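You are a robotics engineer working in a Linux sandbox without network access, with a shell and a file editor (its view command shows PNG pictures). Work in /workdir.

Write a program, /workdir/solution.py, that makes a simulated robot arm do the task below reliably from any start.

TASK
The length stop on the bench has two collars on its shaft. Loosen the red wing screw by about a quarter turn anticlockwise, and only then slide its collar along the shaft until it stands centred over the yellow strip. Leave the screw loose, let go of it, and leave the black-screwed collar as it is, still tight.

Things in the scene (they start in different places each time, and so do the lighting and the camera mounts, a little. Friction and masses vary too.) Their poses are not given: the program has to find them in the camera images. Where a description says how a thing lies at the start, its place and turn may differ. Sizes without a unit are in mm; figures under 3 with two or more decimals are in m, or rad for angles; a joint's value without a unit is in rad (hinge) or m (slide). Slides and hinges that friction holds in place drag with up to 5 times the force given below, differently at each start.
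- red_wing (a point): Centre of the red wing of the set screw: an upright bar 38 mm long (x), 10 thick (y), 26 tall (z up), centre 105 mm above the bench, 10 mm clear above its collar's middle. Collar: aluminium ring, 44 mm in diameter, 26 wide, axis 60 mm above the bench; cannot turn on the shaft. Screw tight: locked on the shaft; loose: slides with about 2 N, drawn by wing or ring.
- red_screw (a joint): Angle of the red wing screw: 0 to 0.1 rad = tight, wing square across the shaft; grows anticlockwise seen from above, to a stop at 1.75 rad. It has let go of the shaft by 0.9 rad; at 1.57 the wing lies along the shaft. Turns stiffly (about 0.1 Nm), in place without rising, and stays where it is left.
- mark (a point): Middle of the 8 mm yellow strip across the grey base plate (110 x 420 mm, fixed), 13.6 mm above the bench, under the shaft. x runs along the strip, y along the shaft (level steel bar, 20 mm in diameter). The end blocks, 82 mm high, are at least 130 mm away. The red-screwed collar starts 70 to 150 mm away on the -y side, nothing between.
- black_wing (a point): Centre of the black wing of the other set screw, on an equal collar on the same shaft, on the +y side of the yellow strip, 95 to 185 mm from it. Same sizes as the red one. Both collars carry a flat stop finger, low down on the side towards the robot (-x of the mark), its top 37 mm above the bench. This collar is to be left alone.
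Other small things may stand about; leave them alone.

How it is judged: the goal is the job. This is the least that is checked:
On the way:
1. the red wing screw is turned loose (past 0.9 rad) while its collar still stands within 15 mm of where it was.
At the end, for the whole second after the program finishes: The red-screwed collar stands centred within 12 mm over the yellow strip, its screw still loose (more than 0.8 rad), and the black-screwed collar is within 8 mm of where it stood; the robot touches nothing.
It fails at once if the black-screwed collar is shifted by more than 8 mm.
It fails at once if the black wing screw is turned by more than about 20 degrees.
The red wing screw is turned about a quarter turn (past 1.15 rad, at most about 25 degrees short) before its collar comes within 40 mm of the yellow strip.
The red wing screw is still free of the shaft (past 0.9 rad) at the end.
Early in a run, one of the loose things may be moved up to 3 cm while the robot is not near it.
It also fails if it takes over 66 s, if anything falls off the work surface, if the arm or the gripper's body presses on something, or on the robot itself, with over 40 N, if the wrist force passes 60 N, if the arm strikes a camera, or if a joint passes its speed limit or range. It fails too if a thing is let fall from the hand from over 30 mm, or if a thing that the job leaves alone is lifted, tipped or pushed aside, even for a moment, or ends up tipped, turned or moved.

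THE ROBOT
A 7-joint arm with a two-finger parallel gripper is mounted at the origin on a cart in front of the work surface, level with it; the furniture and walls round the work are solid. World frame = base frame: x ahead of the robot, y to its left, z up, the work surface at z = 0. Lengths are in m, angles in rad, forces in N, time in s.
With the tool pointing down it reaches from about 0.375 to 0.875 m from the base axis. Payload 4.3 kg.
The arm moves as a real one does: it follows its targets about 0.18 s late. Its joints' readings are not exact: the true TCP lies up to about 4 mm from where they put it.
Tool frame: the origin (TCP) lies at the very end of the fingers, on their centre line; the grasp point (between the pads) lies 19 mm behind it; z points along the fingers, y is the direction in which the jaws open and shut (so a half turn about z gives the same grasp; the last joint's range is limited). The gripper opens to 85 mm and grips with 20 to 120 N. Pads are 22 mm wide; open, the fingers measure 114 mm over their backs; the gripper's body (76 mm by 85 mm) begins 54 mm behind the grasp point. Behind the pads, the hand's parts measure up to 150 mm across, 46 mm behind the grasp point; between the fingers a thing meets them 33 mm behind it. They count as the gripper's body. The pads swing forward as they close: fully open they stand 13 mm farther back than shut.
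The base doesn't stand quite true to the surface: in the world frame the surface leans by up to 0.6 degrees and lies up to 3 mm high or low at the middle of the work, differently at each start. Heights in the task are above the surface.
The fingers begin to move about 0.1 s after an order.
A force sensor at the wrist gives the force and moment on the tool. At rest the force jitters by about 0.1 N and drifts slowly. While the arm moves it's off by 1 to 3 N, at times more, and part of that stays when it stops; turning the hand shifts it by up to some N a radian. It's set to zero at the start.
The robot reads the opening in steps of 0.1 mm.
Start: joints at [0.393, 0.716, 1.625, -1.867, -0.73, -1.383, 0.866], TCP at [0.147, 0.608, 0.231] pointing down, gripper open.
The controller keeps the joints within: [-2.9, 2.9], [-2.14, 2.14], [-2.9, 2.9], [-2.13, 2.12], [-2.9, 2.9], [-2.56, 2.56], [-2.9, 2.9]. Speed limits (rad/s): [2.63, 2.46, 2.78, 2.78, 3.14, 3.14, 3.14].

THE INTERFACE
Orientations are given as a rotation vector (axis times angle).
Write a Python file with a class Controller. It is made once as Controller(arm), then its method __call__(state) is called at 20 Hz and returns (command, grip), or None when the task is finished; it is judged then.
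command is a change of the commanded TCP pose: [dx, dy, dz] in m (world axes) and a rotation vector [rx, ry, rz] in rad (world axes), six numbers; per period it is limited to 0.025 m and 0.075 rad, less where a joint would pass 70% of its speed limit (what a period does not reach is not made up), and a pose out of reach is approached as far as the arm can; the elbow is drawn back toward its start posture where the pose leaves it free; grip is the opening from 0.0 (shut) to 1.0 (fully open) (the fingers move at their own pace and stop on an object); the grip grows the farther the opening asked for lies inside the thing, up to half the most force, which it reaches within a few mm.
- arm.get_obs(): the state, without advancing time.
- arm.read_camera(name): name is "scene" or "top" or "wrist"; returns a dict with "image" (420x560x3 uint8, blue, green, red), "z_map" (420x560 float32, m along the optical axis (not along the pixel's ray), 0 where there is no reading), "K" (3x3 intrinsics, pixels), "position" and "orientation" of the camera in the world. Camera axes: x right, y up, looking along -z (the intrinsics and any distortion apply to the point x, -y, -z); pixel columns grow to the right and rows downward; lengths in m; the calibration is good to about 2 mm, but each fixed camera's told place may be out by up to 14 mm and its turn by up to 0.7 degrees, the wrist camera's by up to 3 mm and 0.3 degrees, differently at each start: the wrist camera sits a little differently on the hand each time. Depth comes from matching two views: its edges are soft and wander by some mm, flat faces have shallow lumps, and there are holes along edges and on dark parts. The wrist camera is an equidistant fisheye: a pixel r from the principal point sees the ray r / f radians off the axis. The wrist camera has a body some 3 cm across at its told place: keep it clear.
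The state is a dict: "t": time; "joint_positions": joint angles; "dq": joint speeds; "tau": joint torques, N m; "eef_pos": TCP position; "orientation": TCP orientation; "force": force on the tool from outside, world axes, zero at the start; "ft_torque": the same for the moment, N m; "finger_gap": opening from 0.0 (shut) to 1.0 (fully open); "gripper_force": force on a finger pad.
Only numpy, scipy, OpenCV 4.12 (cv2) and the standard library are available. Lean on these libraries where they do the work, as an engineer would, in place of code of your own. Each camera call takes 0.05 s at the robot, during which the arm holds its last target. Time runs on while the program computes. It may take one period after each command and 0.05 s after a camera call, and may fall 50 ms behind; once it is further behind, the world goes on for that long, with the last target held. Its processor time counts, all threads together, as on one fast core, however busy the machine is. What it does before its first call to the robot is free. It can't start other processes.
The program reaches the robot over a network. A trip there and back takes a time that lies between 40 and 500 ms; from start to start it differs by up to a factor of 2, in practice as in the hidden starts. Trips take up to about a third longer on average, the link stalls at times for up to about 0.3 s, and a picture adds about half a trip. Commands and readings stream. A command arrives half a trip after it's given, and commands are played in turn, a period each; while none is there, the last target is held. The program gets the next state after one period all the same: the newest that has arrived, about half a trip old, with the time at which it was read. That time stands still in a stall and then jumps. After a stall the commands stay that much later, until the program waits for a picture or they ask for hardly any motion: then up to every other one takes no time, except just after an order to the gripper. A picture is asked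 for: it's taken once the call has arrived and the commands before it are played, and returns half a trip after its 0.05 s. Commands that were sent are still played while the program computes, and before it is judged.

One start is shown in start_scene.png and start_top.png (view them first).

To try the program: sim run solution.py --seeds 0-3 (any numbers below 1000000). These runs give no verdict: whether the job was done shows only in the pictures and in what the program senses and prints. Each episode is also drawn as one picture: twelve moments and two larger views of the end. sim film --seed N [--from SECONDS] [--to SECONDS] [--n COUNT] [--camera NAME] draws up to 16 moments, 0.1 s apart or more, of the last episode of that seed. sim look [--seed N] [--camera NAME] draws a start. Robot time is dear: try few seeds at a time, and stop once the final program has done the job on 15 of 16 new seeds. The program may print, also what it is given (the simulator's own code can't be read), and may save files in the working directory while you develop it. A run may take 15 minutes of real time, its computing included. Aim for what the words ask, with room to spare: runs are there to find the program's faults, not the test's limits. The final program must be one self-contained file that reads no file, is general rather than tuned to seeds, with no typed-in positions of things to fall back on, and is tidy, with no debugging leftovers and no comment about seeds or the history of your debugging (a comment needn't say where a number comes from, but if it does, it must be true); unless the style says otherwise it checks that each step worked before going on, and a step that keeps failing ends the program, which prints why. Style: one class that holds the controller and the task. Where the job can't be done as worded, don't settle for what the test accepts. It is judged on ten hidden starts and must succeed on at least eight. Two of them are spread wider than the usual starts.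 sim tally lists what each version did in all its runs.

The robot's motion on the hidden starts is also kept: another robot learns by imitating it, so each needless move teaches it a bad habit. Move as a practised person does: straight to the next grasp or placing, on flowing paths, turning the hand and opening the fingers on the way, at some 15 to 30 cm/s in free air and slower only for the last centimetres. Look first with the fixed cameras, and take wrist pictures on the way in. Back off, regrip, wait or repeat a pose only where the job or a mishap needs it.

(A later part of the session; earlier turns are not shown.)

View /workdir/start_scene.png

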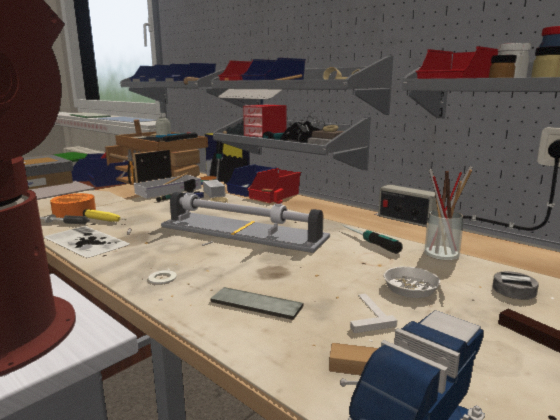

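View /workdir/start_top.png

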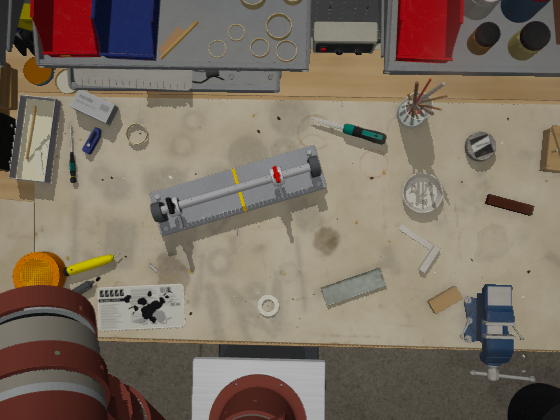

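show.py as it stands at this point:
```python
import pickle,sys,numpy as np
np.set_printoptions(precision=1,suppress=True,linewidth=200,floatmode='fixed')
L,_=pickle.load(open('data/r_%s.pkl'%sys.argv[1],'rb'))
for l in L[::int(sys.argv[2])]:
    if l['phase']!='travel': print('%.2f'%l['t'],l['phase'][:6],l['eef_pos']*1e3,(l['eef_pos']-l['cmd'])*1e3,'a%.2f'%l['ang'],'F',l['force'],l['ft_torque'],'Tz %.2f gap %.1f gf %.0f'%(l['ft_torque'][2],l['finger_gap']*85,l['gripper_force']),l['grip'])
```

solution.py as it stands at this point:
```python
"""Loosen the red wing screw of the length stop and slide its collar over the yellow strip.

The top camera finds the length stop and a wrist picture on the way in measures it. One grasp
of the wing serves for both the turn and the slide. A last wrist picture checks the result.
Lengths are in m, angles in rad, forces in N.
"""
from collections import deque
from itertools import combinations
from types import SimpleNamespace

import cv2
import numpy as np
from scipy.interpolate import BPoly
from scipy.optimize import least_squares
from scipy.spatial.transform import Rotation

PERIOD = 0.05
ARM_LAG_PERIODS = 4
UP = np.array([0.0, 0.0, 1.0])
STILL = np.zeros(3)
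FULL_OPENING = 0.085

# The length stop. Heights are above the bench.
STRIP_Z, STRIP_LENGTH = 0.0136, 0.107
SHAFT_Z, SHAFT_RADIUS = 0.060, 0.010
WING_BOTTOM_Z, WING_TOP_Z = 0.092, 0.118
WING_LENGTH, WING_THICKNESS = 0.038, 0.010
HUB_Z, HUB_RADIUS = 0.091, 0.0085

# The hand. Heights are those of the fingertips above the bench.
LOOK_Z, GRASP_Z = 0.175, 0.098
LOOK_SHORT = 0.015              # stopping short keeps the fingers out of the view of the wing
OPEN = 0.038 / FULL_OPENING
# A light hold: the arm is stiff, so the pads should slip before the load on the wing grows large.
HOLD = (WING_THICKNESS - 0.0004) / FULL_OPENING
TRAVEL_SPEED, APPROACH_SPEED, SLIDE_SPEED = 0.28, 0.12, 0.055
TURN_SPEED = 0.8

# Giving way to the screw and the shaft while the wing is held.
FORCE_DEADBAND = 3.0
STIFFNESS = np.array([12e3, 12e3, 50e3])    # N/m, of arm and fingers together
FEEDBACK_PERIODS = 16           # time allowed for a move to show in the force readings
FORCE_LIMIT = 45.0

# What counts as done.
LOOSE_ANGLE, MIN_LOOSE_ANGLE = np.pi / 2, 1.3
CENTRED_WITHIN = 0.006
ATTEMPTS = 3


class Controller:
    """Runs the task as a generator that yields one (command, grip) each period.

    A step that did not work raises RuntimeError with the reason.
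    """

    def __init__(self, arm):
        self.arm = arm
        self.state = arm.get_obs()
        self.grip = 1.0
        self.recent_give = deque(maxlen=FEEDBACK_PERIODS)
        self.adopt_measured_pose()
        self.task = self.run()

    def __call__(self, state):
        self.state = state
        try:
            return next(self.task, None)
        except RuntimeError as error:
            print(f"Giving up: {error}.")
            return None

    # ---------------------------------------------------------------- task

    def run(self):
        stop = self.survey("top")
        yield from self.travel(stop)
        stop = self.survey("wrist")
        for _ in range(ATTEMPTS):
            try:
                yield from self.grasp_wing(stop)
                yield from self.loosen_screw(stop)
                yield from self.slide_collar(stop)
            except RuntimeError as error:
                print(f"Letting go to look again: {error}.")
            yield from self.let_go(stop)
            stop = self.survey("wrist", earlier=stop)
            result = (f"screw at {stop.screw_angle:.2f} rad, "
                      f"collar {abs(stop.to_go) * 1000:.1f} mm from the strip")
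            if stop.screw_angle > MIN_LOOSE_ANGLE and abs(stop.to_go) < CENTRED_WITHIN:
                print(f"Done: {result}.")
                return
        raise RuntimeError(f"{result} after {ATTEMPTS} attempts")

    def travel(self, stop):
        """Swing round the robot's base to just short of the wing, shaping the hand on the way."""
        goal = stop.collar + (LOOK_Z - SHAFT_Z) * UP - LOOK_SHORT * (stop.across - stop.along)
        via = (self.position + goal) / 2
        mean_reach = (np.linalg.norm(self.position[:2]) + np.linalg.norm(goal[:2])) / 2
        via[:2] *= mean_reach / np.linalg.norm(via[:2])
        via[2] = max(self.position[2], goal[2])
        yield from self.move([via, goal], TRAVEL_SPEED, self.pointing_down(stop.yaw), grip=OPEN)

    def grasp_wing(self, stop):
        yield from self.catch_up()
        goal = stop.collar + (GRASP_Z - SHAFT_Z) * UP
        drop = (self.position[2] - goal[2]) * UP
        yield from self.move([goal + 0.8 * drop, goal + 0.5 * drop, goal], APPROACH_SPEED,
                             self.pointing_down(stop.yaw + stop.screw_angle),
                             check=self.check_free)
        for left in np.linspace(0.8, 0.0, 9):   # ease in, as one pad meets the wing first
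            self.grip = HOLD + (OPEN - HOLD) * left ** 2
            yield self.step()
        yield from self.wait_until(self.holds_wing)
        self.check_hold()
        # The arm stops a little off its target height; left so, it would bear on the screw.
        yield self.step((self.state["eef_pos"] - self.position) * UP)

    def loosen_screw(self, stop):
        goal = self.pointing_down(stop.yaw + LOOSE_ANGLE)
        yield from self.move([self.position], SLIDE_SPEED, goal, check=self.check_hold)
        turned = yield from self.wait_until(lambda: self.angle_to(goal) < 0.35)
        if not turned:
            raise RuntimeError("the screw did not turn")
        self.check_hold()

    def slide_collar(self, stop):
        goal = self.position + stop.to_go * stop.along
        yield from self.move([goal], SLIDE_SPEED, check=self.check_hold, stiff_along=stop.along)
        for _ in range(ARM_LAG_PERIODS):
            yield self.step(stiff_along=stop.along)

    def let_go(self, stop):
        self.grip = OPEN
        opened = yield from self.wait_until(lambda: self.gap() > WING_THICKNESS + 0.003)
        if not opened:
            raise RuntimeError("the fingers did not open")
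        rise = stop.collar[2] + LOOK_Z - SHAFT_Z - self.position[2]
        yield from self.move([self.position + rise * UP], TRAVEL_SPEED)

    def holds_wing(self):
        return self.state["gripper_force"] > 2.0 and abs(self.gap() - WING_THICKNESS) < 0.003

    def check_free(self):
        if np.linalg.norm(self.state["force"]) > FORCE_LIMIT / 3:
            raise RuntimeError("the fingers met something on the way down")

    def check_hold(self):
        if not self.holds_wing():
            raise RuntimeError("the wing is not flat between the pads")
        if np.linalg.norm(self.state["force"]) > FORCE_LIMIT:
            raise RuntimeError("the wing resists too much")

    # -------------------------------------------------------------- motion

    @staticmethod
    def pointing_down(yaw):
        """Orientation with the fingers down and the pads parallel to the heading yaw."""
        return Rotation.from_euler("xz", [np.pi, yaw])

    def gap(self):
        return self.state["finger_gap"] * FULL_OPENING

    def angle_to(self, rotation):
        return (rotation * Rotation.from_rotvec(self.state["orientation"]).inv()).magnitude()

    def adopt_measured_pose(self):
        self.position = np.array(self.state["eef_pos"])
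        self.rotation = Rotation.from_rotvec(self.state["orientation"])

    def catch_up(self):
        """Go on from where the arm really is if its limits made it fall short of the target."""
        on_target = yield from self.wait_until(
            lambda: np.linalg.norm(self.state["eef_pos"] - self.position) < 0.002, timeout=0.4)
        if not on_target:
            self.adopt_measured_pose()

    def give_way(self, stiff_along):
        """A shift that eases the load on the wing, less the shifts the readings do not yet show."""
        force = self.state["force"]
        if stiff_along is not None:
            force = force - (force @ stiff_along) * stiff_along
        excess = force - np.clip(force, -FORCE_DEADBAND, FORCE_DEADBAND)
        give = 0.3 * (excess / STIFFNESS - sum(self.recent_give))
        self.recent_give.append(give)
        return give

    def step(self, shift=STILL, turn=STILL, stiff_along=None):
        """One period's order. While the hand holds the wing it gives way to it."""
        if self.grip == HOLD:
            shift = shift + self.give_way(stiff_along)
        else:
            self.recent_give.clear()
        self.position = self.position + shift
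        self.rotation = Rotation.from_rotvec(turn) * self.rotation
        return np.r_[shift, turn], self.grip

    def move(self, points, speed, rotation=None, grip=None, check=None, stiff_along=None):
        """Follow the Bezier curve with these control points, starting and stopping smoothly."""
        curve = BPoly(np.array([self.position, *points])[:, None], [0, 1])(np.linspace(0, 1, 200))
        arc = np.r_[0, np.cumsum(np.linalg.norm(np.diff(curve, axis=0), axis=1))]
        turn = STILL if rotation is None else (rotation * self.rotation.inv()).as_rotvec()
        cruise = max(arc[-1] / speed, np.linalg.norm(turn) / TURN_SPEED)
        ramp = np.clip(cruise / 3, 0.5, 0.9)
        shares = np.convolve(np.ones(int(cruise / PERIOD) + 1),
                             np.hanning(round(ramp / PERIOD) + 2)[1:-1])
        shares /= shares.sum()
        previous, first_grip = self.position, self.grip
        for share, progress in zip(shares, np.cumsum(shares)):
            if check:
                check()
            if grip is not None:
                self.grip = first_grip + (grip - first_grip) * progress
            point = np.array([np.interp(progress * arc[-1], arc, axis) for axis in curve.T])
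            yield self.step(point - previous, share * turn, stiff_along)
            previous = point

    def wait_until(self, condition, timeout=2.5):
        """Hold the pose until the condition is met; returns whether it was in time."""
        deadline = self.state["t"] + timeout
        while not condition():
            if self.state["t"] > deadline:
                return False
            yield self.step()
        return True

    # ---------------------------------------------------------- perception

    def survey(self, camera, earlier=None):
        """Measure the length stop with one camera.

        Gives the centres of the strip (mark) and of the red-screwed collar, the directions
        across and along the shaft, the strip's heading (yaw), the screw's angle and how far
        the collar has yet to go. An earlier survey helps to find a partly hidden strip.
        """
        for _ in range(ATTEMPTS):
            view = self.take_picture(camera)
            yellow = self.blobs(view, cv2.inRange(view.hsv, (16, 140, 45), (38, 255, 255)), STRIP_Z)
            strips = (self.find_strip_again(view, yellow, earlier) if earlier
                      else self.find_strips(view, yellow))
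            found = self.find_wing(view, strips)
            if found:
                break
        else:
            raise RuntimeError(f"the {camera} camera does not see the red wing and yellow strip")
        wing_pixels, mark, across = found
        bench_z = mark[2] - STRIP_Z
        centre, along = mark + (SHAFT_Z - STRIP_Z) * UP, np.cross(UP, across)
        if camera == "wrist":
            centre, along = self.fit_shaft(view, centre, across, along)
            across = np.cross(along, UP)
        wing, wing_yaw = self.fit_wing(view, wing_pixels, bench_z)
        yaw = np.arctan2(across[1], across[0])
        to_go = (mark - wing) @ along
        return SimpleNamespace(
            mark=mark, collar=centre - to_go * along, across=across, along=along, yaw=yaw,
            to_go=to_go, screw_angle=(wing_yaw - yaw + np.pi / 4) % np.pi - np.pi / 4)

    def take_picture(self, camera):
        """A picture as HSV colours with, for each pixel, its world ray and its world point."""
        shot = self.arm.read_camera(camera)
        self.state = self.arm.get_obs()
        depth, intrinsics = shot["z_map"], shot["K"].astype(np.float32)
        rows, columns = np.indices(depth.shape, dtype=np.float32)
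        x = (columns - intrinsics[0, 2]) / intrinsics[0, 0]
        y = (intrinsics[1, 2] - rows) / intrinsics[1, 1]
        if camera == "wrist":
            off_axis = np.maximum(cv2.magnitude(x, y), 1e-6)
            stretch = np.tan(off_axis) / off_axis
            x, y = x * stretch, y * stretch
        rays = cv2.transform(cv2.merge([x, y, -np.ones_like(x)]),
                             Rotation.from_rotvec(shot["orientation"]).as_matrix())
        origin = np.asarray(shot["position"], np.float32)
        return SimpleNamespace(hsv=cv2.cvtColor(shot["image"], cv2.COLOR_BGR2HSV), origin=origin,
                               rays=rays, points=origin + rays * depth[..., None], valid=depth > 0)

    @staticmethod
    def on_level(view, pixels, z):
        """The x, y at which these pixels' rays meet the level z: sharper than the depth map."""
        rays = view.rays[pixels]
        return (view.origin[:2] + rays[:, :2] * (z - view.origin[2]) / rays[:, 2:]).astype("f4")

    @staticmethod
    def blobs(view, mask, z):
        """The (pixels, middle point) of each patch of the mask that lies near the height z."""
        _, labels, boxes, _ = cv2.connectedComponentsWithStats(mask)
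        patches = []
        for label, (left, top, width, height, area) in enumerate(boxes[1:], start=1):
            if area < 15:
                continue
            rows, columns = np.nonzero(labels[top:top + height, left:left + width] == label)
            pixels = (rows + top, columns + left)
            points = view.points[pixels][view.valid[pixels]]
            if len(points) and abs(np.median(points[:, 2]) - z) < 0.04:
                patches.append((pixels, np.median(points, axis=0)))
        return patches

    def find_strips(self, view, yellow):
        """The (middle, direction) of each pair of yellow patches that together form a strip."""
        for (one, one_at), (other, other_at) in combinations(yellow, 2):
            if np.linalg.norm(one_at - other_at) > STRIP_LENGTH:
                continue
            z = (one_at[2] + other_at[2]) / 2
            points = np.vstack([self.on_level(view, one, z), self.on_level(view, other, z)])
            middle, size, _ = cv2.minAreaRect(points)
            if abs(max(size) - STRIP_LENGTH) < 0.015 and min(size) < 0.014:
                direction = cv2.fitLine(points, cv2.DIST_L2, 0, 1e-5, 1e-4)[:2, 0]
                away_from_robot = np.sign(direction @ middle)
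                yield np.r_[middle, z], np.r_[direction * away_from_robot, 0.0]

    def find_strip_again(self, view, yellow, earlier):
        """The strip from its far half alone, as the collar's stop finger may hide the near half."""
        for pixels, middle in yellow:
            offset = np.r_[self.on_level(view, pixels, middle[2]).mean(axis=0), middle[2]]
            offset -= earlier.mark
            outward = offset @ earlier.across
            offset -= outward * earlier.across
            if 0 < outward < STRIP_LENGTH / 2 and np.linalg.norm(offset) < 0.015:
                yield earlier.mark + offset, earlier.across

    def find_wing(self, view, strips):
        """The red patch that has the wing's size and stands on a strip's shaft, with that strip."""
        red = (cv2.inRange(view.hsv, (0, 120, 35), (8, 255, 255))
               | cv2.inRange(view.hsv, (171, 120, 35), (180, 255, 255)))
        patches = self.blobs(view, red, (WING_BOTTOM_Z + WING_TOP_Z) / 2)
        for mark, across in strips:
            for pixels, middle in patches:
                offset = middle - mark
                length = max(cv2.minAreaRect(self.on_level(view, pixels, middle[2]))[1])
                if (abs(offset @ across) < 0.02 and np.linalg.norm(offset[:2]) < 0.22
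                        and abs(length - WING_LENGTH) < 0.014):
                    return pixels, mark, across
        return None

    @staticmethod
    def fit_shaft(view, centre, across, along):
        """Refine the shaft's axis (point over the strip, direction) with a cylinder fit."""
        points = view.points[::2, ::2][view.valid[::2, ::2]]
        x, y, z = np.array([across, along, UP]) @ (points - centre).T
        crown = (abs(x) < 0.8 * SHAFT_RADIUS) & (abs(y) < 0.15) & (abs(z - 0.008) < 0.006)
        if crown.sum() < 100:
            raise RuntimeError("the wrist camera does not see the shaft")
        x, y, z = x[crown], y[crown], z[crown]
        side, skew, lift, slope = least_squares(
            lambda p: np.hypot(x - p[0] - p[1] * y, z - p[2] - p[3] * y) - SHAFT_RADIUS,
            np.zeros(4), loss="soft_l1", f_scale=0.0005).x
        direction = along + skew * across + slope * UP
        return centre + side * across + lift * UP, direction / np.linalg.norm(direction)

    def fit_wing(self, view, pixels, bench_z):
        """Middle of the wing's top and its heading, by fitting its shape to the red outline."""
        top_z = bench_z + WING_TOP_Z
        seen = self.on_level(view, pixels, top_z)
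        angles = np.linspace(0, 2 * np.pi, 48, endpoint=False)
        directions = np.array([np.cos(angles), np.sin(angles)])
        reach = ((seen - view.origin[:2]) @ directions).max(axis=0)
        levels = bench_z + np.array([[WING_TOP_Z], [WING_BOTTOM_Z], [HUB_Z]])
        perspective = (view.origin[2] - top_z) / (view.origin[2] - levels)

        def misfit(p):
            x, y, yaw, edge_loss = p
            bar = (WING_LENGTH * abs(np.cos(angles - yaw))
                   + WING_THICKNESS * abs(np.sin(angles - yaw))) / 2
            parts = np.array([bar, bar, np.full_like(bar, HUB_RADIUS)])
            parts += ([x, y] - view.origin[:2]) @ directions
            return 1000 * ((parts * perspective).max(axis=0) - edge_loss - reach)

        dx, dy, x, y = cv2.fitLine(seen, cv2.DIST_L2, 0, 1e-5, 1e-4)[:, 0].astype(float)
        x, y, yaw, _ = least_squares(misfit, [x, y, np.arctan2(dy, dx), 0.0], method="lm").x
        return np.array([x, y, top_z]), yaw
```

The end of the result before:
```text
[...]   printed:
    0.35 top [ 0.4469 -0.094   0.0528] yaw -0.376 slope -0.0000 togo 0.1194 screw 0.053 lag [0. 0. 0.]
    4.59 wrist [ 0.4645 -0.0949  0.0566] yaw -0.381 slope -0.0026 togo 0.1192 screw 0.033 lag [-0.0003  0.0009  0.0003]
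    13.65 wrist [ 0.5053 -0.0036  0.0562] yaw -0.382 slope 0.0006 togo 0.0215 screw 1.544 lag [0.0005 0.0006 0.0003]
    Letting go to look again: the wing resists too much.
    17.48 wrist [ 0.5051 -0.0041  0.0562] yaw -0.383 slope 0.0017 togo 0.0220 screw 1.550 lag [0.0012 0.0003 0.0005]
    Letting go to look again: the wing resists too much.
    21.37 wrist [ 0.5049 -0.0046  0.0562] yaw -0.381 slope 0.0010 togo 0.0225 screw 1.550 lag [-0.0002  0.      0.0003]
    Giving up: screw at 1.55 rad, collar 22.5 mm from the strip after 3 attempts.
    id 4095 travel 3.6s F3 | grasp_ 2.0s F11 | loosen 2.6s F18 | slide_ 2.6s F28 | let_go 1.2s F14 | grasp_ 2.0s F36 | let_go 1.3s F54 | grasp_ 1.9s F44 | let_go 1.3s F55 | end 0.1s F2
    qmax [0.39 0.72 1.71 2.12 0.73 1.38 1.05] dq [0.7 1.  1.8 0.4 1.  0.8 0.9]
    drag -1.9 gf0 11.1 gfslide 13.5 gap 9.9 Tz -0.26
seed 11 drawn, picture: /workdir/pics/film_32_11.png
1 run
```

```bash
cd /workdir; python3 show.py 4095 1 | awk '($1>6.35&&$1<7.1)||($1>15.1&&$1<16.7)'|cut -c1-135
```

```text
6.38 grasp_ [463.9 -95.6  95.4] [-0.7 -0.7  0.8] a0.00 F [-0.7 -0.1 -0.2] [-0.0 -0.0  0.0] Tz 0.00 gap 29.7 gf 0 0.11294117647058824
6.42 grasp_ [464.3 -95.5  95.4] [-0.3 -0.7  0.8] a0.00 F [-0.2  0.3 -0.2] [-0.0 -0.0  0.0] Tz 0.00 gap 22.6 gf 0 0.11294117647058824
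6.47 grasp_ [464.6 -95.3  95.4] [ 0.0 -0.5  0.8] a0.00 F [-0.6  0.4 -0.1] [-0.0 -0.0  0.0] Tz 0.00 gap 18.5 gf 0 0.11294117647058824
6.53 grasp_ [464.8 -95.0  95.4] [ 0.2 -0.2  0.8] a0.00 F [-0.6  0.5 -0.1] [-0.0 -0.0  0.0] Tz 0.00 gap 15.4 gf 0 0.11294117647058824
6.58 grasp_ [464.9 -94.8  95.4] [0.4 0.0 0.8] a0.00 F [-0.7  2.1  1.2] [ 0.3  0.1 -0.0] Tz -0.01 gap 13.0 gf 1 0.11294117647058824
6.62 grasp_ [465.0 -94.6  95.4] [ 0.5  0.1 -0.0] a0.00 F [ 0.7 10.3  4.7] [ 1.8 -0.2 -0.1] Tz -0.06 gap 11.3 gf 5 0.11294117647058824
6.67 loosen [465.2 -94.4  95.4] [ 0.6  0.0 -0.0] a0.00 F [ 1.0 16.0  7.5] [ 3.0 -0.2 -0.1] Tz -0.09 gap 10.3 gf 7 0.11294117647058824
6.72 loosen [465.2 -94.2  95.4] [ 0.7 -0.0 -0.1] a0.00 F [ 0.6 16.4  7.9] [ 3.1 -0.1 -0.1] Tz -0.09 gap 9.9 gf 8 0.11294117647058824
6.77 loosen [465.3 -94.1  95.4] [ 0.7 -0.0 -0.1] a0.00 F [ 0.1 14.1  8.1] [ 2.7 -0.1 -0.1] Tz -0.14 gap 9.9 gf 11 0.11294117647058824
6.83 loosen [465.3 -94.1  95.4] [ 0.7  0.0 -0.1] a0.01 F [-0.0 12.8  7.9] [ 2.4 -0.1 -0.1] Tz -0.14 gap 9.9 gf 11 0.11294117647058824
6.88 loosen [465.3 -94.1  95.4] [ 0.7 -0.0 -0.1] a0.02 F [-0.0 12.7  7.9] [ 2.4 -0.1 -0.1] Tz -0.14 gap 9.9 gf 11 0.11294117647058824
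6.92 loosen [465.3 -94.1  95.4] [ 0.7 -0.0 -0.1] a0.04 F [ 0.1 12.7  7.9] [ 2.4 -0.1 -0.1] Tz -0.14 gap 9.9 gf 11 0.11294117647058824
6.97 loosen [465.3 -94.1  95.4] [ 0.7 -0.0 -0.1] a0.06 F [ 0.2 12.7  7.8] [ 2.4 -0.1 -0.1] Tz -0.15 gap 9.9 gf 11 0.11294117647058824
7.02 loosen [465.3 -94.1  95.4] [ 0.7 -0.0 -0.1] a0.09 F [ 0.1 12.7  7.8] [ 2.4 -0.1 -0.1] Tz -0.14 gap 9.9 gf 11 0.11294117647058824
7.09 loosen [465.3 -94.1  95.4] [ 0.7 -0.0 -0.1] a0.12 F [ 0.2 12.8  7.9] [ 2.4 -0.1 -0.1] Tz -0.15 gap 9.9 gf 11 0.11294117647058824
15.11 grasp_ [505.4  -3.4  98.9] [0.1 0.2 4.7] a0.00 F [ 0.2 -0.1  0.0] [-0.0 -0.0  0.0] Tz 0.00 gap 38.0 gf 0 0.11294117647058824
15.11 grasp_ [505.4  -3.4  98.9] [0.1 0.2 4.7] a0.00 F [ 0.2 -0.1  0.0] [-0.0 -0.0  0.0] Tz 0.00 gap 38.0 gf 0 0.11294117647058824
15.11 grasp_ [505.4  -3.4  98.9] [0.1 0.2 4.7] a0.00 F [ 0.2 -0.1  0.0] [-0.0 -0.0  0.0] Tz 0.00 gap 38.0 gf 0 0.11294117647058824
15.32 grasp_ [504.9  -3.3  94.7] [-0.4  0.3  0.5] a0.00 F [0.1 0.0 0.4] [ 0.0 -0.0  0.0] Tz 0.00 gap 20.4 gf 0 0.11294117647058824
15.36 grasp_ [505.1  -3.3  94.7] [-0.2  0.3  0.5] a0.00 F [-0.2  0.1  0.3] [ 0.0 -0.0  0.0] Tz 0.00 gap 17.2 gf 0 0.11294117647058824
15.41 grasp_ [505.1  -3.2  94.7] [-0.0  0.3  0.4] a0.00 F [-13.4   7.1  10.5] [1.4 2.5 0.1] Tz 0.09 gap 14.6 gf 7 0.11294117647058824
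15.46 grasp_ [504.9  -3.3  94.6] [0.0 0.2 0.3] a0.00 F [-14.1   7.0  14.2] [1.4 2.6 0.1] Tz 0.09 gap 14.3 gf 8 0.11294117647058824
15.47 grasp_ [504.8  -3.3  94.6] [0.1 0.1 0.2] a0.00 F [-13.3   6.6  15.2] [1.4 2.5 0.1] Tz 0.09 gap 14.3 gf 7 0.11294117647058824
15.53 grasp_ [504.7  -3.3  94.5] [-0.1  0.1  0.2] a0.00 F [-10.7   6.0  11.5] [1.2 2.0 0.1] Tz 0.07 gap 14.3 gf 6 0.11294117647058824
15.57 grasp_ [504.4  -3.3  94.5] [ 0.0 -0.1 -0.1] a0.00 F [-24.2  11.1  24.7] [2.2 4.7 0.1] Tz 0.13 gap 12.4 gf 13 0.11294117647058824
15.65 let_go [503.8  -3.2  94.3] [-0.6 -0.0 -0.3] a0.00 F [-34.2  15.2  39.1] [3.0 6.7 0.1] Tz 0.12 gap 10.5 gf 19 0.44705882352941173
15.70 let_go [503.4  -3.1  94.1] [-0.9  0.1 -0.4] a0.00 F [-31.1  13.9  32.9] [2.8 6.0 0.1] Tz 0.12 gap 10.0 gf 17 0.44705882352941173
15.76 let_go [503.3  -3.1  94.1] [-1.1  0.2 -0.5] a0.00 F [-28.9  12.0  29.3] [2.4 5.6 0.1] Tz 0.12 gap 9.9 gf 16 0.44705882352941173
15.81 let_go [503.3  -3.1  94.1] [-1.1  0.2 -0.5] a0.00 F [-28.8  11.5  29.2] [2.3 5.6 0.1] Tz 0.13 gap 9.9 gf 16 0.44705882352941173
15.84 let_go [503.3  -3.1  94.1] [-1.1  0.2 -0.5] a0.00 F [-28.9  11.8  29.3] [2.3 5.6 0.1] Tz 0.13 gap 9.9 gf 16 0.44705882352941173
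15.89 let_go [503.3  -3.1  94.1] [-1.1  0.2 -0.5] a0.00 F [-28.9  11.6  29.3] [2.3 5.6 0.1] Tz 0.13 gap 9.9 gf 16 0.44705882352941173
15.94 let_go [503.3  -3.1  94.1] [-1.1  0.2 -0.5] a0.00 F [-28.8  11.7  29.2] [2.3 5.6 0.1] Tz 0.13 gap 9.9 gf 16 0.44705882352941173
16.01 let_go [503.3  -3.1  94.1] [-1.1  0.2 -0.5] a0.00 F [-28.9  11.7  29.3] [2.3 5.6 0.1] Tz 0.13 gap 9.9 gf 16 0.44705882352941173
16.06 let_go [503.3  -3.1  94.1] [-1.1  0.2 -0.5] a0.00 F [-28.9  11.7  29.2] [2.3 5.6 0.1] Tz 0.13 gap 9.9 gf 16 0.44705882352941173
16.11 let_go [503.3  -3.0  94.1] [-1.1  0.2 -0.5] a0.00 F [-28.3  11.3  29.5] [2.2 5.5 0.1] Tz 0.13 gap 9.9 gf 16 0.44705882352941173
16.16 let_go [503.1  -2.9  94.0] [-1.3  0.3 -0.6] a0.00 F [-23.7   9.3  23.7] [1.8 4.6 0.1] Tz 0.12 gap 9.9 gf 13 0.44705882352941173
16.21 let_go [503.1  -2.8  93.9] [-1.3  0.4 -0.8] a0.00 F [ 0.4 -0.4  0.4] [-0.0 -0.0 -0.0] Tz -0.00 gap 13.4 gf 0 0.44705882352941173
16.27 let_go [503.4  -2.8  93.9] [-0.9  0.4 -1.6] a0.00 F [ 0.2 -0.4  0.0] [ 0.0 -0.0  0.0] Tz 0.00 gap 21.9 gf 0 0.44705882352941173
16.32 let_go [503.6  -2.9  93.9] [-0.8  0.4 -3.8] a0.00 F [0.1 0.1 0.3] [ 0.0 -0.0 -0.0] Tz -0.00 gap 29.3 gf 0 0.44705882352941173
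16.34 let_go [503.6  -2.9  93.9] [-0.8  0.3 -7.9] a0.00 F [ 0.3 -0.2  0.2] [ 0.0 -0.0 -0.0] Tz -0.00 gap 33.1 gf 0 0.44705882352941173
16.38 let_go [503.6  -3.0  93.9] [ -0.8   0.2 -14.3] a0.00 F [0.2 0.1 0.3] [-0.0 -0.0  0.0] Tz 0.00 gap 37.2 gf 0 0.44705882352941173
16.43 let_go [503.5  -3.1  94.0] [ -0.8   0.1 -23.0] a0.00 F [ 0.0 -0.0  0.2] [-0.0 -0.0 -0.0] Tz -0.00 gap 38.0 gf 0 0.447058823529411
16.52 let_go [503.5  -3.2  94.0] [ -0.8   0.1 -33.4] a0.00 F [ 0.1 -0.0  0.1] [ 0.0 -0.0 -0.0] Tz -0.01 gap 38.0 gf 0 0.447058823529411
16.57 let_go [503.5  -3.2  94.0] [ -0.8   0.1 -44.4] a0.00 F [ 0.2 -0.1  0.1] [ 0.0 -0.0 -0.0] Tz -0.00 gap 38.0 gf 0 0.447058823529411
16.62 let_go [503.6  -3.2  94.1] [ -0.8   0.1 -54.7] a0.00 F [-0.1  0.2 -0.0] [ 0.0 -0.0 -0.0] Tz -0.00 gap 38.0 gf 0 0.447058823529411
16.67 let_go [503.7  -3.2  94.2] [ -0.7   0.0 -63.2] a0.00 F [-0.1  0.1  0.1] [-0.0 -0.0 -0.0] Tz -0.00 gap 38.0 gf 0 0.447058823529411
```

```bash
cd /workdir; python3 - <<'E'
s=open('solution.py').read()
def rep(a,b):
    global s
    assert s.count(a)==1,a
    s=s.replace(a,b)
rep('''# Giving way''','''# The wrist camera's nominal pose in the tool frame, and the fingertips it sees at OPEN.
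CAMERA_POSITION = np.array([0.0694, 0.0133, -0.1428])
CAMERA_ROTATION = Rotation.from_matrix([[0, 0.962, 0.273], [1, 0, 0], [0, 0.273, -0.962]])
PAD_WIDTH, PAD_THICKNESS, TIP_SETBACK = 0.022, 0.006, 0.002
MOUNT_ERROR = 0.005

# Giving way''')
rep('''        origin = np.asarray(shot["position"], np.float32)
''','''        origin = np.array(shot["position"], np.float32)
        if camera == "wrist":
            origin -= self.mount_error(shot)
''')
rep('''    @staticmethod
    def on_level(''','''    @staticmethod
    def mount_error(shot):
        """How far off the wrist camera sees the fingertips, and so all else, in world axes."""
        pitch = 0.00025
        x, y = np.arange(-0.02, 0.02, pitch), np.arange(-0.035, 0.035, pitch)
        plane = np.dstack(np.broadcast_arrays(x[:, None], y, -TIP_SETBACK)).reshape(-1, 3)
        seen = CAMERA_ROTATION.inv().apply(plane - CAMERA_POSITION) * [1, -1, -1]
        pixels = cv2.fisheye.distortPoints(seen[None, :, :2] / seen[:, 2:], shot["K"], np.zeros(4))
        patch = cv2.remap(shot["image"], pixels.reshape(len(x), len(y), 2).astype("f4"), None,
                          cv2.INTER_LINEAR)
        rise_x, rise_y = np.gradient(cv2.GaussianBlur(patch.mean(axis=2), (0, 0), 1.5))

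        # The fingers are darker than what lies behind them: find their inner, then front edges.
        shifts = np.arange(-MOUNT_ERROR, MOUNT_ERROR, pitch)
        half_gap = OPEN * FULL_OPENING / 2
        inner = rise_y[abs(x) < PAD_WIDTH / 2 - MOUNT_ERROR].mean(axis=0)
        y_edge = np.minimum(np.interp(shifts - half_gap, y, inner),
                            np.interp(shifts + half_gap, y, -inner))
        dy = shifts[y_edge.argmax()]
        on_pads = abs(abs(y - dy) - half_gap - PAD_THICKNESS / 2) < PAD_THICKNESS / 2
        x_edge = np.interp(shifts + PAD_WIDTH / 2, x, rise_x[:, on_pads].mean(axis=1))
        dx = shifts[x_edge.argmax()]
        print("   fingers %.1f %.1f contrast %.1f %.1f"%(dx*1e3,dy*1e3,x_edge.max(),y_edge.max()),end="")
        if min(x_edge.max(), y_edge.max()) < 2.0:   # no clear edges: keep the nominal pose
            return np.zeros(3)
        tool = Rotation.from_rotvec(shot["orientation"]) * CAMERA_ROTATION.inv()
        return tool.apply([dx, dy, 0.0])

    @staticmethod
    def on_level(''')
open('solution.py','w').write(s)
E
cat > off3.py <<'E'
import pickle,glob,time,numpy as np,solution as S
np.set_printoptions(precision=1,suppress=True)
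class A:
    def get_obs(s): return dict(eef_pos=np.zeros(3),orientation=np.zeros(3))
    def read_camera(s,n): return s.d
a=A();c=S.Controller(a);c0=S.Controller(a);c0.mount_error=lambda s:np.zeros(3)
for f in glob.glob('data/r_*'):
    _,sh=pickle.load(open(f,'rb'))
    if len(sh)<3: continue
    for k in (c0,c):
        t=time.process_time();a.d=sh[1][1];e=k.survey('wrist');t=time.process_time()-t;a.d=sh[2][1];r=k.survey('wrist',e)
        da=((r.collar+r.to_go*r.along)-(e.collar+e.to_go*e.along))@e.across;dl=(r.mark-e.mark)@e.along
        print('   e',np.array([dl-da,dl+da])*500,end='')
    print(' %.3f'%t)
E
OMP_NUM_THREADS=1 python3 off3.py
```

```text
   e [-0.6  0.6]   fingers -2.0 0.3 contrast 15.8 15.1   fingers -2.0 0.3 contrast 15.3 15.3   e [1.5 0.2] 0.045
   e [ 3.4 -0.3]   fingers 0.0 0.8 contrast 8.6 11.3   fingers 0.0 0.8 contrast 12.7 16.6   e [ 3.4 -1.1] 0.042
   e [3.2 1.4]   fingers -1.2 0.8 contrast 21.6 17.3   fingers -1.2 0.8 contrast 18.8 15.9   e [4.5 0.6] 0.048
   e [-0.6  1. ]   fingers -3.5 1.5 contrast 16.3 20.0   fingers -3.5 1.5 contrast 10.0 15.7   e [ 3.  -0.6] 0.052
   e [-0.9  3.1]   fingers -3.2 2.0 contrast 14.0 23.3   fingers -3.2 2.3 contrast 7.4 17.6   e [2.6 0.8] 0.064
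   e [ 1.6 -0.4]   fingers -0.5 -0.2 contrast 12.3 18.4   fingers -0.7 -0.5 contrast 17.2 18.3   e [2.1 0.1] 0.040
   e [1.6 0.5]   fingers -0.2 0.5 contrast 11.4 14.8   fingers -0.2 0.5 contrast 8.3 12.3   e [ 1.9 -0. ] 0.040
   e [1.4 1.3]   fingers -1.7 0.8 contrast 12.4 10.8   fingers -1.7 1.0 contrast 18.1 12.2   e [3.3 0.4] 0.044
   e [3.1 1.7]   fingers 1.3 2.0 contrast 24.1 28.4   fingers 1.3 2.0 contrast 16.6 20.3   e [ 1.9 -0.4] 0.029
   e [0.9 1. ]   fingers -2.5 1.8 contrast 10.8 7.5   fingers -2.5 1.8 contrast 12.9 9.1   e [ 3.5 -1. ] 0.030
   e [2.6 1.1]   fingers 0.0 1.3 contrast 6.7 11.5   fingers 0.3 1.3 contrast 11.2 12.9   e [ 2.5 -0.2] 0.041
```

```bash
cd /workdir; python3 - <<'E'
s=open('solution.py').read()
def rep(a,b):
    global s
    assert s.count(a)==1,a
    s=s.replace(a,b)
s=''.join(l for l in s.splitlines(True) if 'fingers %.1f' not in l)
rep("MOUNT_ERROR = 0.005\n","TIP_FRONT = 0.0083              # apparent tool x of the front edges, from views 90 degrees apart\nMOUNT_ERROR = 0.006             # the most that is searched for\n")
rep("shifts + PAD_WIDTH / 2","shifts + TIP_FRONT")
open('solution.py','w').write(s)
E
python3 off3.py
cat solution.py tail.py > dev.py; (cat dev.py; tail -5 retry.py) > r2.py; sim run r2.py --seeds 11| grep -v "printed\| top \|qmax"; for s in 2-4 12; do sim run dev.py --seeds $s | grep -v "printed\| top \|drawn\|qmax"; done
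```

```text
   e [-0.6  0.6]   e [-1.4  0.4] 0.037
   e [ 3.4 -0.3]   e [ 0.9 -1. ] 0.055
   e [3.2 1.4]   e [1.7 0.7] 0.048
   e [-0.6  1. ]   e [ 0.2 -0.6] 0.056
   e [-0.9  3.1]   e [-0.2  0.9] 0.040
   e [ 1.6 -0.4]   e [-0.6  0.1] 0.036
   e [1.6 0.5]   e [-1.   0.1] 0.033
   e [1.4 1.3]   e [0.8 0.4] 0.031
   e [3.1 1.7]   e [-1.  -0.2] 0.029
   e [0.9 1. ]   e [ 0.9 -0.9] 0.035
   e [2.6 1.1]   e [-0.2 -0. ] 0.043
seed 11: ran (20.78 s, 0.07 s of it while the program computed)
  peaks (forces smoothed over 0.04 s; joint_speed as a share of its limit): {'wrist_N': 26.43, 'joint_speed': 0.66}
    4.59 wrist [ 0.4657 -0.0932  0.0566] yaw -0.381 slope -0.0026 togo 0.1192 screw 0.033 lag [-0.0003  0.0009  0.0003]
    13.78 wrist [ 0.5021 -0.0046  0.0561] yaw -0.383 slope 0.0005 togo 0.0239 screw 1.541 lag [ 0.0004  0.0007 -0.0004]
    19.27 wrist [0.5109 0.017  0.0561] yaw -0.383 slope 0.0007 togo 0.0009 screw 1.546 lag [-0.0001  0.0005 -0.0016]
    Done: screw at 1.55 rad, collar 0.9 mm from the strip.
    id 4095 travel 3.6s F3 | grasp_ 2.1s F2 | loosen 2.6s F28 | slide_ 2.6s F25 | let_go 1.3s F16 | grasp_ 2.0s F7 | loosen 0.5s F19 | slide_ 1.1s F19 | let_go 1.2s F16 | end 0.1s F1
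    drag -1.8 gf0 10.0 gfslide 8.9 gap 9.8 Tz 0.20
seed 11 drawn, picture: /workdir/pics/film_33_11.png
1 run
seed 2: ran (17.02 s)
  peaks (forces smoothed over 0.04 s; joint_speed as a share of its limit): {'wrist_N': 34.77, 'joint_speed': 0.24}
    4.68 wrist [0.5739 0.0408 0.059 ] yaw 0.105 slope 0.0099 togo 0.1412 screw 0.080 lag [-0.0002  0.0017  0.0008]
    15.38 wrist [0.5587 0.1817 0.0598] yaw 0.107 slope 0.0135 togo -0.0013 screw 1.551 lag [ 0.0008 -0.0005 -0.0004]
    Done: screw at 1.55 rad, collar 1.3 mm from the strip.
    id 92920 travel 3.4s F3 | grasp_ 2.4s F7 | loosen 2.5s F17 | slide_ 3.6s F36 | let_go 1.5s F16 | end 0.1s F1
    drag -2.0 gf0 11.0 gfslide 16.9 gap 9.9 Tz -0.37
seed 3: ran (16.22 s)
  peaks (forces smoothed over 0.04 s; joint_speed as a share of its limit): {'wrist_N': 23.17, 'joint_speed': 0.62}
    4.83 wrist [ 0.4799 -0.0894  0.0587] yaw 0.142 slope 0.0032 togo 0.1147 screw 0.069 lag [-0.0003  0.002   0.0006]
    14.68 wrist [0.4634 0.0243 0.0589] yaw 0.145 slope 0.0005 togo 0.0010 screw 1.583 lag [-0.0005 -0.0002  0.0002]
    Done: screw at 1.58 rad, collar 1.0 mm from the strip.
    id 19571 travel 3.7s F3 | grasp_ 2.3s F2 | loosen 2.5s F22 | slide_ 3.0s F24 | let_go 1.4s F9 | end 0.1s F0
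    drag -2.0 gf0 9.0 gfslide 8.3 gap 9.8 Tz -0.16
seed 4: ran (16.7 s)
  peaks (forces smoothed over 0.04 s; joint_speed as a share of its limit): {'wrist_N': 33.58, 'joint_speed': 0.47}
    5.33 wrist [ 0.5293 -0.159   0.0614] yaw -0.341 slope 0.0000 togo 0.1132 screw 0.075 lag [0.001  0.0015 0.0009]
    15.18 wrist [ 0.5673 -0.0538  0.0608] yaw -0.341 slope -0.0002 togo 0.0008 screw 1.574 lag [ 0.     -0.0003  0.0001]
    Done: screw at 1.57 rad, collar 0.8 mm from the strip.
    id 5493 travel 3.9s F4 | grasp_ 2.4s F4 | loosen 2.5s F33 | slide_ 3.0s F28 | let_go 1.4s F19 | end 0.1s F0
    drag -1.6 gf0 9.3 gfslide 8.8 gap 9.8 Tz -0.13
3 run
seed 12: ran (20.47 s)
  peaks (forces smoothed over 0.04 s; joint_speed as a share of its limit): {'wrist_N': 44.52, 'joint_speed': 0.71}
    4.53 wrist [ 0.4171 -0.1039  0.0641] yaw -0.260 slope 0.0002 togo 0.1376 screw 0.014 lag [-0.0037  0.0068  0.    ]
    RESYNC [-0.0034  0.0052 -0.0001]
    Letting go to look again: the wing resists too much.
    9.81 wrist [ 0.4176 -0.1032  0.064 ] yaw -0.263 slope -0.0009 togo 0.1365 screw 0.437 lag [-0.0002 -0.0004 -0.0004]
    19.01 wrist [0.4513 0.0281 0.0636] yaw -0.265 slope -0.0013 togo 0.0035 screw 1.548 lag [ 0.0008  0.0006 -0.0003]
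    Done: screw at 1.55 rad, collar 3.5 mm from the strip.
    id 2793 travel 3.6s F4 | grasp_ 2.5s F2 | loosen 1.0s F44 | let_go 1.3s F46 | grasp_ 2.1s F8 | loosen 1.9s F13 | slide_ 3.5s F25 | let_go 1.2s F10 | end 0.1s F2
    drag -1.9 gf0 9.2 gfslide 13.9 gap 9.8 Tz -0.39
1 run
```

```bash
cd /workdir; cat > fz.py <<'E'
import pickle,glob,os,sys,numpy as np
np.set_printoptions(precision=1,suppress=True,linewidth=220)
for f in sorted(glob.glob('data/r_*'),key=os.path.getmtime)[-int(sys.argv[1]):]:
    L,_=pickle.load(open(f,'rb'));i=[k for k,l in enumerate(L) if l['phase']=='loosen_screw'][0];T=L[i+2:i+110:5]
    print(f[7:-4].ljust(6),'Fz',' '.join('%4.0f'%l['force'][2] for l in T),'| off %.1f'%(1e3*(L[i-2]['eef_pos']-L[i-2]['cmd'])[2]))
    print('       dz',' '.join('%4.1f'%(1e3*(l['eef_pos'][2]-T[0]['eef_pos'][2])) for l in T))
    print('       Fh',' '.join('%4.0f'%np.linalg.norm(l['force'][:2]) for l in T))
E
python3 fz.py 12; python3 - <<'E'
import pickle,numpy as np
np.set_printoptions(precision=4,suppress=True,linewidth=220)
L,_=pickle.load(open('/workdir/data/r_2793.pkl','rb'));i=[k for k,l in enumerate(L) if l['phase']=='loosen_screw'][0]
for l in L[i-10:i+34:2]: print('%.2f'%l['t'],l['joint_positions'],l['eef_pos'][2].round(4),l['cmd'][2].round(4),l['force'].round(),round(l['gripper_force']))
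E
```

```text
95615  Fz    9   10   10   10    3    2    3   12   13   14   11   13   14   14   10  -16  -14  -11  -12    2   -4   -2 | off 0.8
       dz  0.0 -0.0 -0.0 -0.0  0.1  0.1  0.0 -0.1 -0.1 -0.1 -0.1 -0.1 -0.1 -0.1 -0.1  0.5  0.6  0.7  0.8  0.8  0.9  1.0
       Fh    3    3    3    3   14   12   11    4    2    2    1    3    4    4   10    9    9    5    4   10   10   11
37532  Fz    9   11   11    0   -3    2    5    4    6    4   10   12   11   11   11   15   13   12   10   11    0    0 | off 1.1
       dz  0.0 -0.0 -0.0  0.1  0.2  0.1 -0.0 -0.0 -0.1 -0.1 -0.3 -0.3 -0.3 -0.3 -0.3 -0.3 -0.3 -0.3 -0.2 -0.2 -0.4  0.4
       Fh    1    1    1    6    4    5    5    6    6    5    7    9    8    8    9   18   15    5    4    3    0    0
12886  Fz    3    4    2    7   21   20   21   21   19   18   13    9    9   -6  -24  -23  -24   -9   -8  -16  -14   -9 | off 0.5
       dz  0.0  0.0  0.0 -0.1 -0.2 -0.3 -0.3 -0.3 -0.3 -0.3 -0.3 -0.2 -0.2 -0.0  0.4  0.5  0.6  0.5  0.6  0.8  0.9  0.9
       Fh    2    2    1    5    4    5    9   13   12   10    9    8    7    2   10   10    9    5    4    8    7    5
88011  Fz   11   11   11   18   22   21    6  -26  -20   -7   -2   -3   -5   -3   -6   -5   -3    5    7    3    2    2 | off 1.2
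       dz  0.0 -0.0  0.0 -0.1 -0.4 -0.4 -0.2  0.4  0.5  0.4  0.3  0.3  0.3  0.3  0.3  0.2  0.1 -0.1 -0.2 -0.2 -0.3 -0.4
       Fh    1    1    2    2    5    7    5    2    5   11   13   12   10   10   11    5    7    8    7    5    6    3
2599   Fz    2    2    2   -8   -9  -12   -7   -4   -3   -3   -0    2    3   -0   -8  -12  -10   -8   -6  -14  -23  -22 | off 0.3
       dz  0.0 -0.0 -0.0  0.1  0.1  0.2  0.1  0.0 -0.0 -0.1 -0.1 -0.1 -0.1 -0.1 -0.0  0.1  0.2  0.2  0.3  0.5  0.9  1.3
       Fh    2    4    4    3    4    2    1    3    2    3    6    8    9    7    5    5    6    8    8    7    6    7
42456  Fz   15   15   16   19   20   20   18    9  -12  -22  -18   -9   -5    6    6    7   -0   -8  -15  -18  -13    0 | off 0.9
       dz  0.0  0.0 -0.1 -0.4 -0.5 -0.5 -0.5 -0.4 -0.1  0.6  0.5  0.4  0.3  0.2  0.1  0.0  0.0  0.1  0.1  0.1 -0.0  0.2
       Fh    9   12    7   13   12   13   11   12   10   11   12   16   16    6    2    2    3    2    2    2    3    0
6.48 [-0.0169  0.502  -0.1478 -2.0622  0.1273 -0.589  -0.0068] 0.1036 0.1021 [ 0.  0. -0.] 0
6.57 [-0.0172  0.5035 -0.1475 -2.0634  0.1283 -0.5849 -0.0082] 0.1026 0.1021 [-1.  0. -0.] 0
6.67 [-0.0175  0.5035 -0.1474 -2.0634  0.1288 -0.5829 -0.0089] 0.1026 0.1021 [0. 0. 0.] 0
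6.77 [-0.0178  0.5035 -0.1474 -2.0634  0.129  -0.5822 -0.0091] 0.1026 0.1021 [0. 0. 0.] 0
6.87 [-0.0181  0.5035 -0.1473 -2.0634  0.1291 -0.582  -0.0092] 0.1026 0.1021 [-1. -2.  1.] 1
6.90 [-0.0182  0.5035 -0.1473 -2.0634  0.1291 -0.582  -0.0093] 0.1026 0.1026 [-1. -1.  1.] 3
6.98 [-0.0184  0.5035 -0.1473 -2.0634  0.1291 -0.5819 -0.0093] 0.1026 0.1026 [-0.  0.  3.] 9
7.16 [-0.0184  0.5035 -0.1473 -2.0634  0.1291 -0.5819 -0.0093] 0.1026 0.1026 [-1.  1.  3.] 9
7.24 [-0.0184  0.5035 -0.1473 -2.0634  0.1291 -0.5819 -0.0093] 0.1026 0.1026 [-1.  1.  3.] 9
7.38 [-0.0184  0.5035 -0.1473 -2.0634  0.1291 -0.5819 -0.0093] 0.1026 0.1026 [-1.  1.  3.] 9
7.48 [-0.0184  0.5035 -0.1473 -2.0634  0.1291 -0.5819 -0.0093] 0.1026 0.1026 [-1.  1.  3.] 9
7.55 [-0.0184  0.5035 -0.1472 -2.0634  0.1291 -0.5819 -0.0103] 0.1026 0.1026 [-1. -0.  3.] 9
7.65 [-0.0191  0.5035 -0.1461 -2.0637  0.129  -0.5818 -0.0153] 0.1024 0.1027 [ 1. -2. 15.] 9
7.78 [-0.0233  0.5034 -0.1413 -2.0648  0.1281 -0.5814 -0.038 ] 0.1018 0.1029 [ 3. -4. 34.] 18
7.88 [-0.029   0.5022 -0.1338 -2.0669  0.121  -0.5805 -0.0694] 0.1014 0.1031 [ 2.  1. 44.] 23
7.96 [-0.0362  0.4992 -0.1238 -2.0704  0.1118 -0.5793 -0.109 ] 0.1013 0.1031 [ 1. -0. 45.] 23
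8.08 [-0.0495  0.4931 -0.1061 -2.0772  0.0962 -0.5767 -0.1821] 0.1014 0.1031 [ 1. -1. 38.] 23
8.18 [-0.0604  0.4884 -0.0917 -2.0827  0.0839 -0.5747 -0.2469] 0.1014 0.1031 [ 3. -1. 35.] 22
8.28 [-0.0707  0.4841 -0.0783 -2.0877  0.0723 -0.5732 -0.313 ] 0.1015 0.1031 [ 3. -2. 32.] 22
8.38 [-0.0794  0.4805 -0.0668 -2.0919  0.0626 -0.5722 -0.3759] 0.1016 0.1031 [ 4. -1. 25.] 22
8.48 [-0.0857  0.478  -0.0583 -2.0955  0.0559 -0.5718 -0.4201] 0.1014 0.1033 [0. 1. 0.] 0
8.57 [-0.088   0.4774 -0.0552 -2.0977  0.0532 -0.5718 -0.4372] 0.101 0.1064 [-0.  0.  0.] 0
Traceback (most recent call last):
  File "/workdir/fz.py", line 4, in <module>
    L,_=pickle.load(open(f,'rb'));i=[k for k,l in enumerate(L) if l['phase']=='loosen_screw'][0];T=L[i+2:i+110:5]
                                    ~~~~~~~~~~~~~~~~~~~~~~~~~~~~~~~~~~~~~~~~~~~~~~~~~~~~~~~~~^^^
IndexError: list index out of range
```

```bash
cd /workdir; cp solution.py before_lead.py; python3 - <<'E'
s=open('solution.py').read()
a=s.index("    def grasp_wing");b=s.index("    def loosen_screw")
s=s[:a]+'''    def grasp_wing(self, stop):
        """Come down round the wing and ease the fingers shut while lining up with it.

        Lining up anticlockwise takes up the joints' friction before the pads touch; otherwise
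        the hand would sink onto the screw as the turn begins.
        """
        yield from self.catch_up()
        goal = stop.collar + (GRASP_Z - SHAFT_Z) * UP
        drop = (self.position[2] - goal[2]) * UP
        wing_yaw = stop.yaw + stop.screw_angle
        yield from self.move([goal + 0.8 * drop, goal + 0.5 * drop, goal], APPROACH_SPEED,
                             self.pointing_down(wing_yaw - LEAD_IN), check=self.check_free)
        yield from self.move([goal], APPROACH_SPEED, self.pointing_down(wing_yaw), grip=NEAR)
        for self.grip in np.linspace(NEAR, HOLD, 5)[1:]:
            yield self.step()
        yield from self.wait_until(self.holds_wing)
        self.check_hold()

'''+s[b:]
s=s.replace("yield from self.move([via, goal], TRAVEL_SPEED, self.pointing_down(stop.yaw), grip=OPEN)","yield from self.move([via, goal], TRAVEL_SPEED, self.pointing_down(stop.yaw - LEAD_IN),\n                             grip=OPEN)")
s=s.replace("# A light hold","NEAR = 0.014 / FULL_OPENING\n# A light hold").replace("TURN_SPEED = 0.8\n","TURN_SPEED = 0.8\nLEAD_IN = 0.13                  # the hand's last bit of turn, made while the fingers close\n")
open('solution.py','w').write(s)
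E
rm data/r_39121.pkl; cat solution.py tail.py > dev.py; for s in 2-4 12 53; do sim run dev.py --seeds $s | grep "^seed.*ran\|peaks\|Done\|Lett\|Giv\|id \|stopped"|sed 's/(forces.*limit)//'; done; python3 fz.py 5
```

```text
seed 2: ran (17.19 s)
  peaks : {'wrist_N': 28.8, 'joint_speed': 0.24}
    Done: screw at 1.56 rad, collar 3.3 mm from the strip.
    id 92920 travel 3.4s F3 | grasp_ 2.6s F8 | loosen 2.5s F10 | slide_ 3.6s F29 | let_go 1.4s F10 | end 0.1s F0
seed 3: ran (16.73 s)
  peaks : {'wrist_N': 15.06, 'joint_speed': 0.62}
    Done: screw at 1.57 rad, collar 0.1 mm from the strip.
    id 19571 travel 3.7s F3 | grasp_ 2.8s F2 | loosen 2.5s F15 | slide_ 3.0s F15 | let_go 1.4s F8 | end 0.1s F1
seed 4: ran (17.19 s)
  peaks : {'wrist_N': 32.91, 'joint_speed': 0.47}
    Done: screw at 1.58 rad, collar 3.3 mm from the strip.
    id 5493 travel 3.9s F4 | grasp_ 2.7s F2 | loosen 2.5s F19 | slide_ 3.0s F34 | let_go 1.4s F21 | end 0.1s F0
seed 12: ran (16.77 s, 0.05 s of it while the program computed)
  peaks : {'wrist_N': 26.56, 'joint_speed': 0.71}
    Done: screw at 1.55 rad, collar 2.8 mm from the strip.
    id 2793 travel 3.6s F8 | grasp_ 2.9s F2 | loosen 2.6s F27 | slide_ 3.6s F25 | let_go 1.2s F10 | end 0.1s F1
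seed 53: ran (17.2 s)
  peaks : {'wrist_N': 32.09, 'joint_speed': 0.45}
    Done: screw at 1.56 rad, collar 4.5 mm from the strip.
    id 88011 travel 4.0s F4 | grasp_ 2.4s F2 | loosen 2.6s F26 | slide_ 3.8s F33 | let_go 1.2s F16 | end 0.1s F1
19571  Fz    2    2    6   12    9    7    7    9   12   10    9    7    6    3   -2  -12  -13  -14  -10   -8   -6   -5 | off 0.5
       dz  0.0 -0.0 -0.1 -0.1 -0.1 -0.1 -0.1 -0.2 -0.2 -0.2 -0.2 -0.2 -0.1 -0.1 -0.0  0.2  0.2  0.3  0.3  0.3  0.3  0.3
       Fh    1    2    2    3    3    2    4    6    8    9    9    9    7    6    5    2    2    2    2    3    3    4
92920  Fz   -0   -0   -0   -6   -6   -3   -2   -1   -1   -5   -7   -5   -5   -4   -4    1   10   13   17   15  -17  -15 | off 0.3
       dz  0.0 -0.0 -0.0  0.1  0.1  0.1  0.0  0.0  0.0  0.0  0.1  0.0  0.0  0.0  0.0  0.0  0.0  0.0  0.1  0.2  0.9  1.0
       Fh    6    6    6    5    7    5    3    3    4    5    7    7    6    6    6    3    4    2   10   21   21   20
5493   Fz    1   -2   -2   -1   -4   -4   -9  -17  -17  -18  -11   -9    7   21   19   23   20   19   20   22   20   18 | off -0.1
       dz  0.0  0.0  0.0  0.0  0.1  0.0  0.1  0.5  1.5  1.9  1.8  1.8  1.5  1.3  1.4  1.0  1.0  1.0  0.9  0.8  0.8  0.7
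       Fh    1    6    5    7    7    6    6    5    2    2    2    3    3    3    3   13   22   21   18   14   12   11
2793   Fz    2    4    4   27   22   15   11   11   16   11    9    9   12   12   10    7    3  -14  -14  -18   -1  -10 | off 0.2
       dz  0.0 -0.0 -0.0 -0.4 -0.4 -0.3 -0.3 -0.3 -0.3 -0.3 -0.2 -0.3 -0.3 -0.3 -0.3 -0.3 -0.2  0.0 -0.0  0.0 -0.2 -0.2
       Fh    1    2    2    2    1    1    2    1    3    2    2    2    3    3    3    5   13   13    4    7    9    7
88011  Fz    1   -2   -2    2    6    1  -22  -24  -17  -12  -13  -14   12   15   12    7   26   29   21   15   16   23 | off 0.2
       dz  0.0  0.0  0.0 -0.0 -0.1 -0.1  0.3  1.0  0.9  0.8  0.8  0.8  0.4  0.3  0.4  0.4  0.1 -0.1 -0.0 -0.0 -0.1 -0.3
       Fh    3    8    6    5    4    4    7    5    3    3    3    5    3    2    5   12   20   15   14   13   12    7
```

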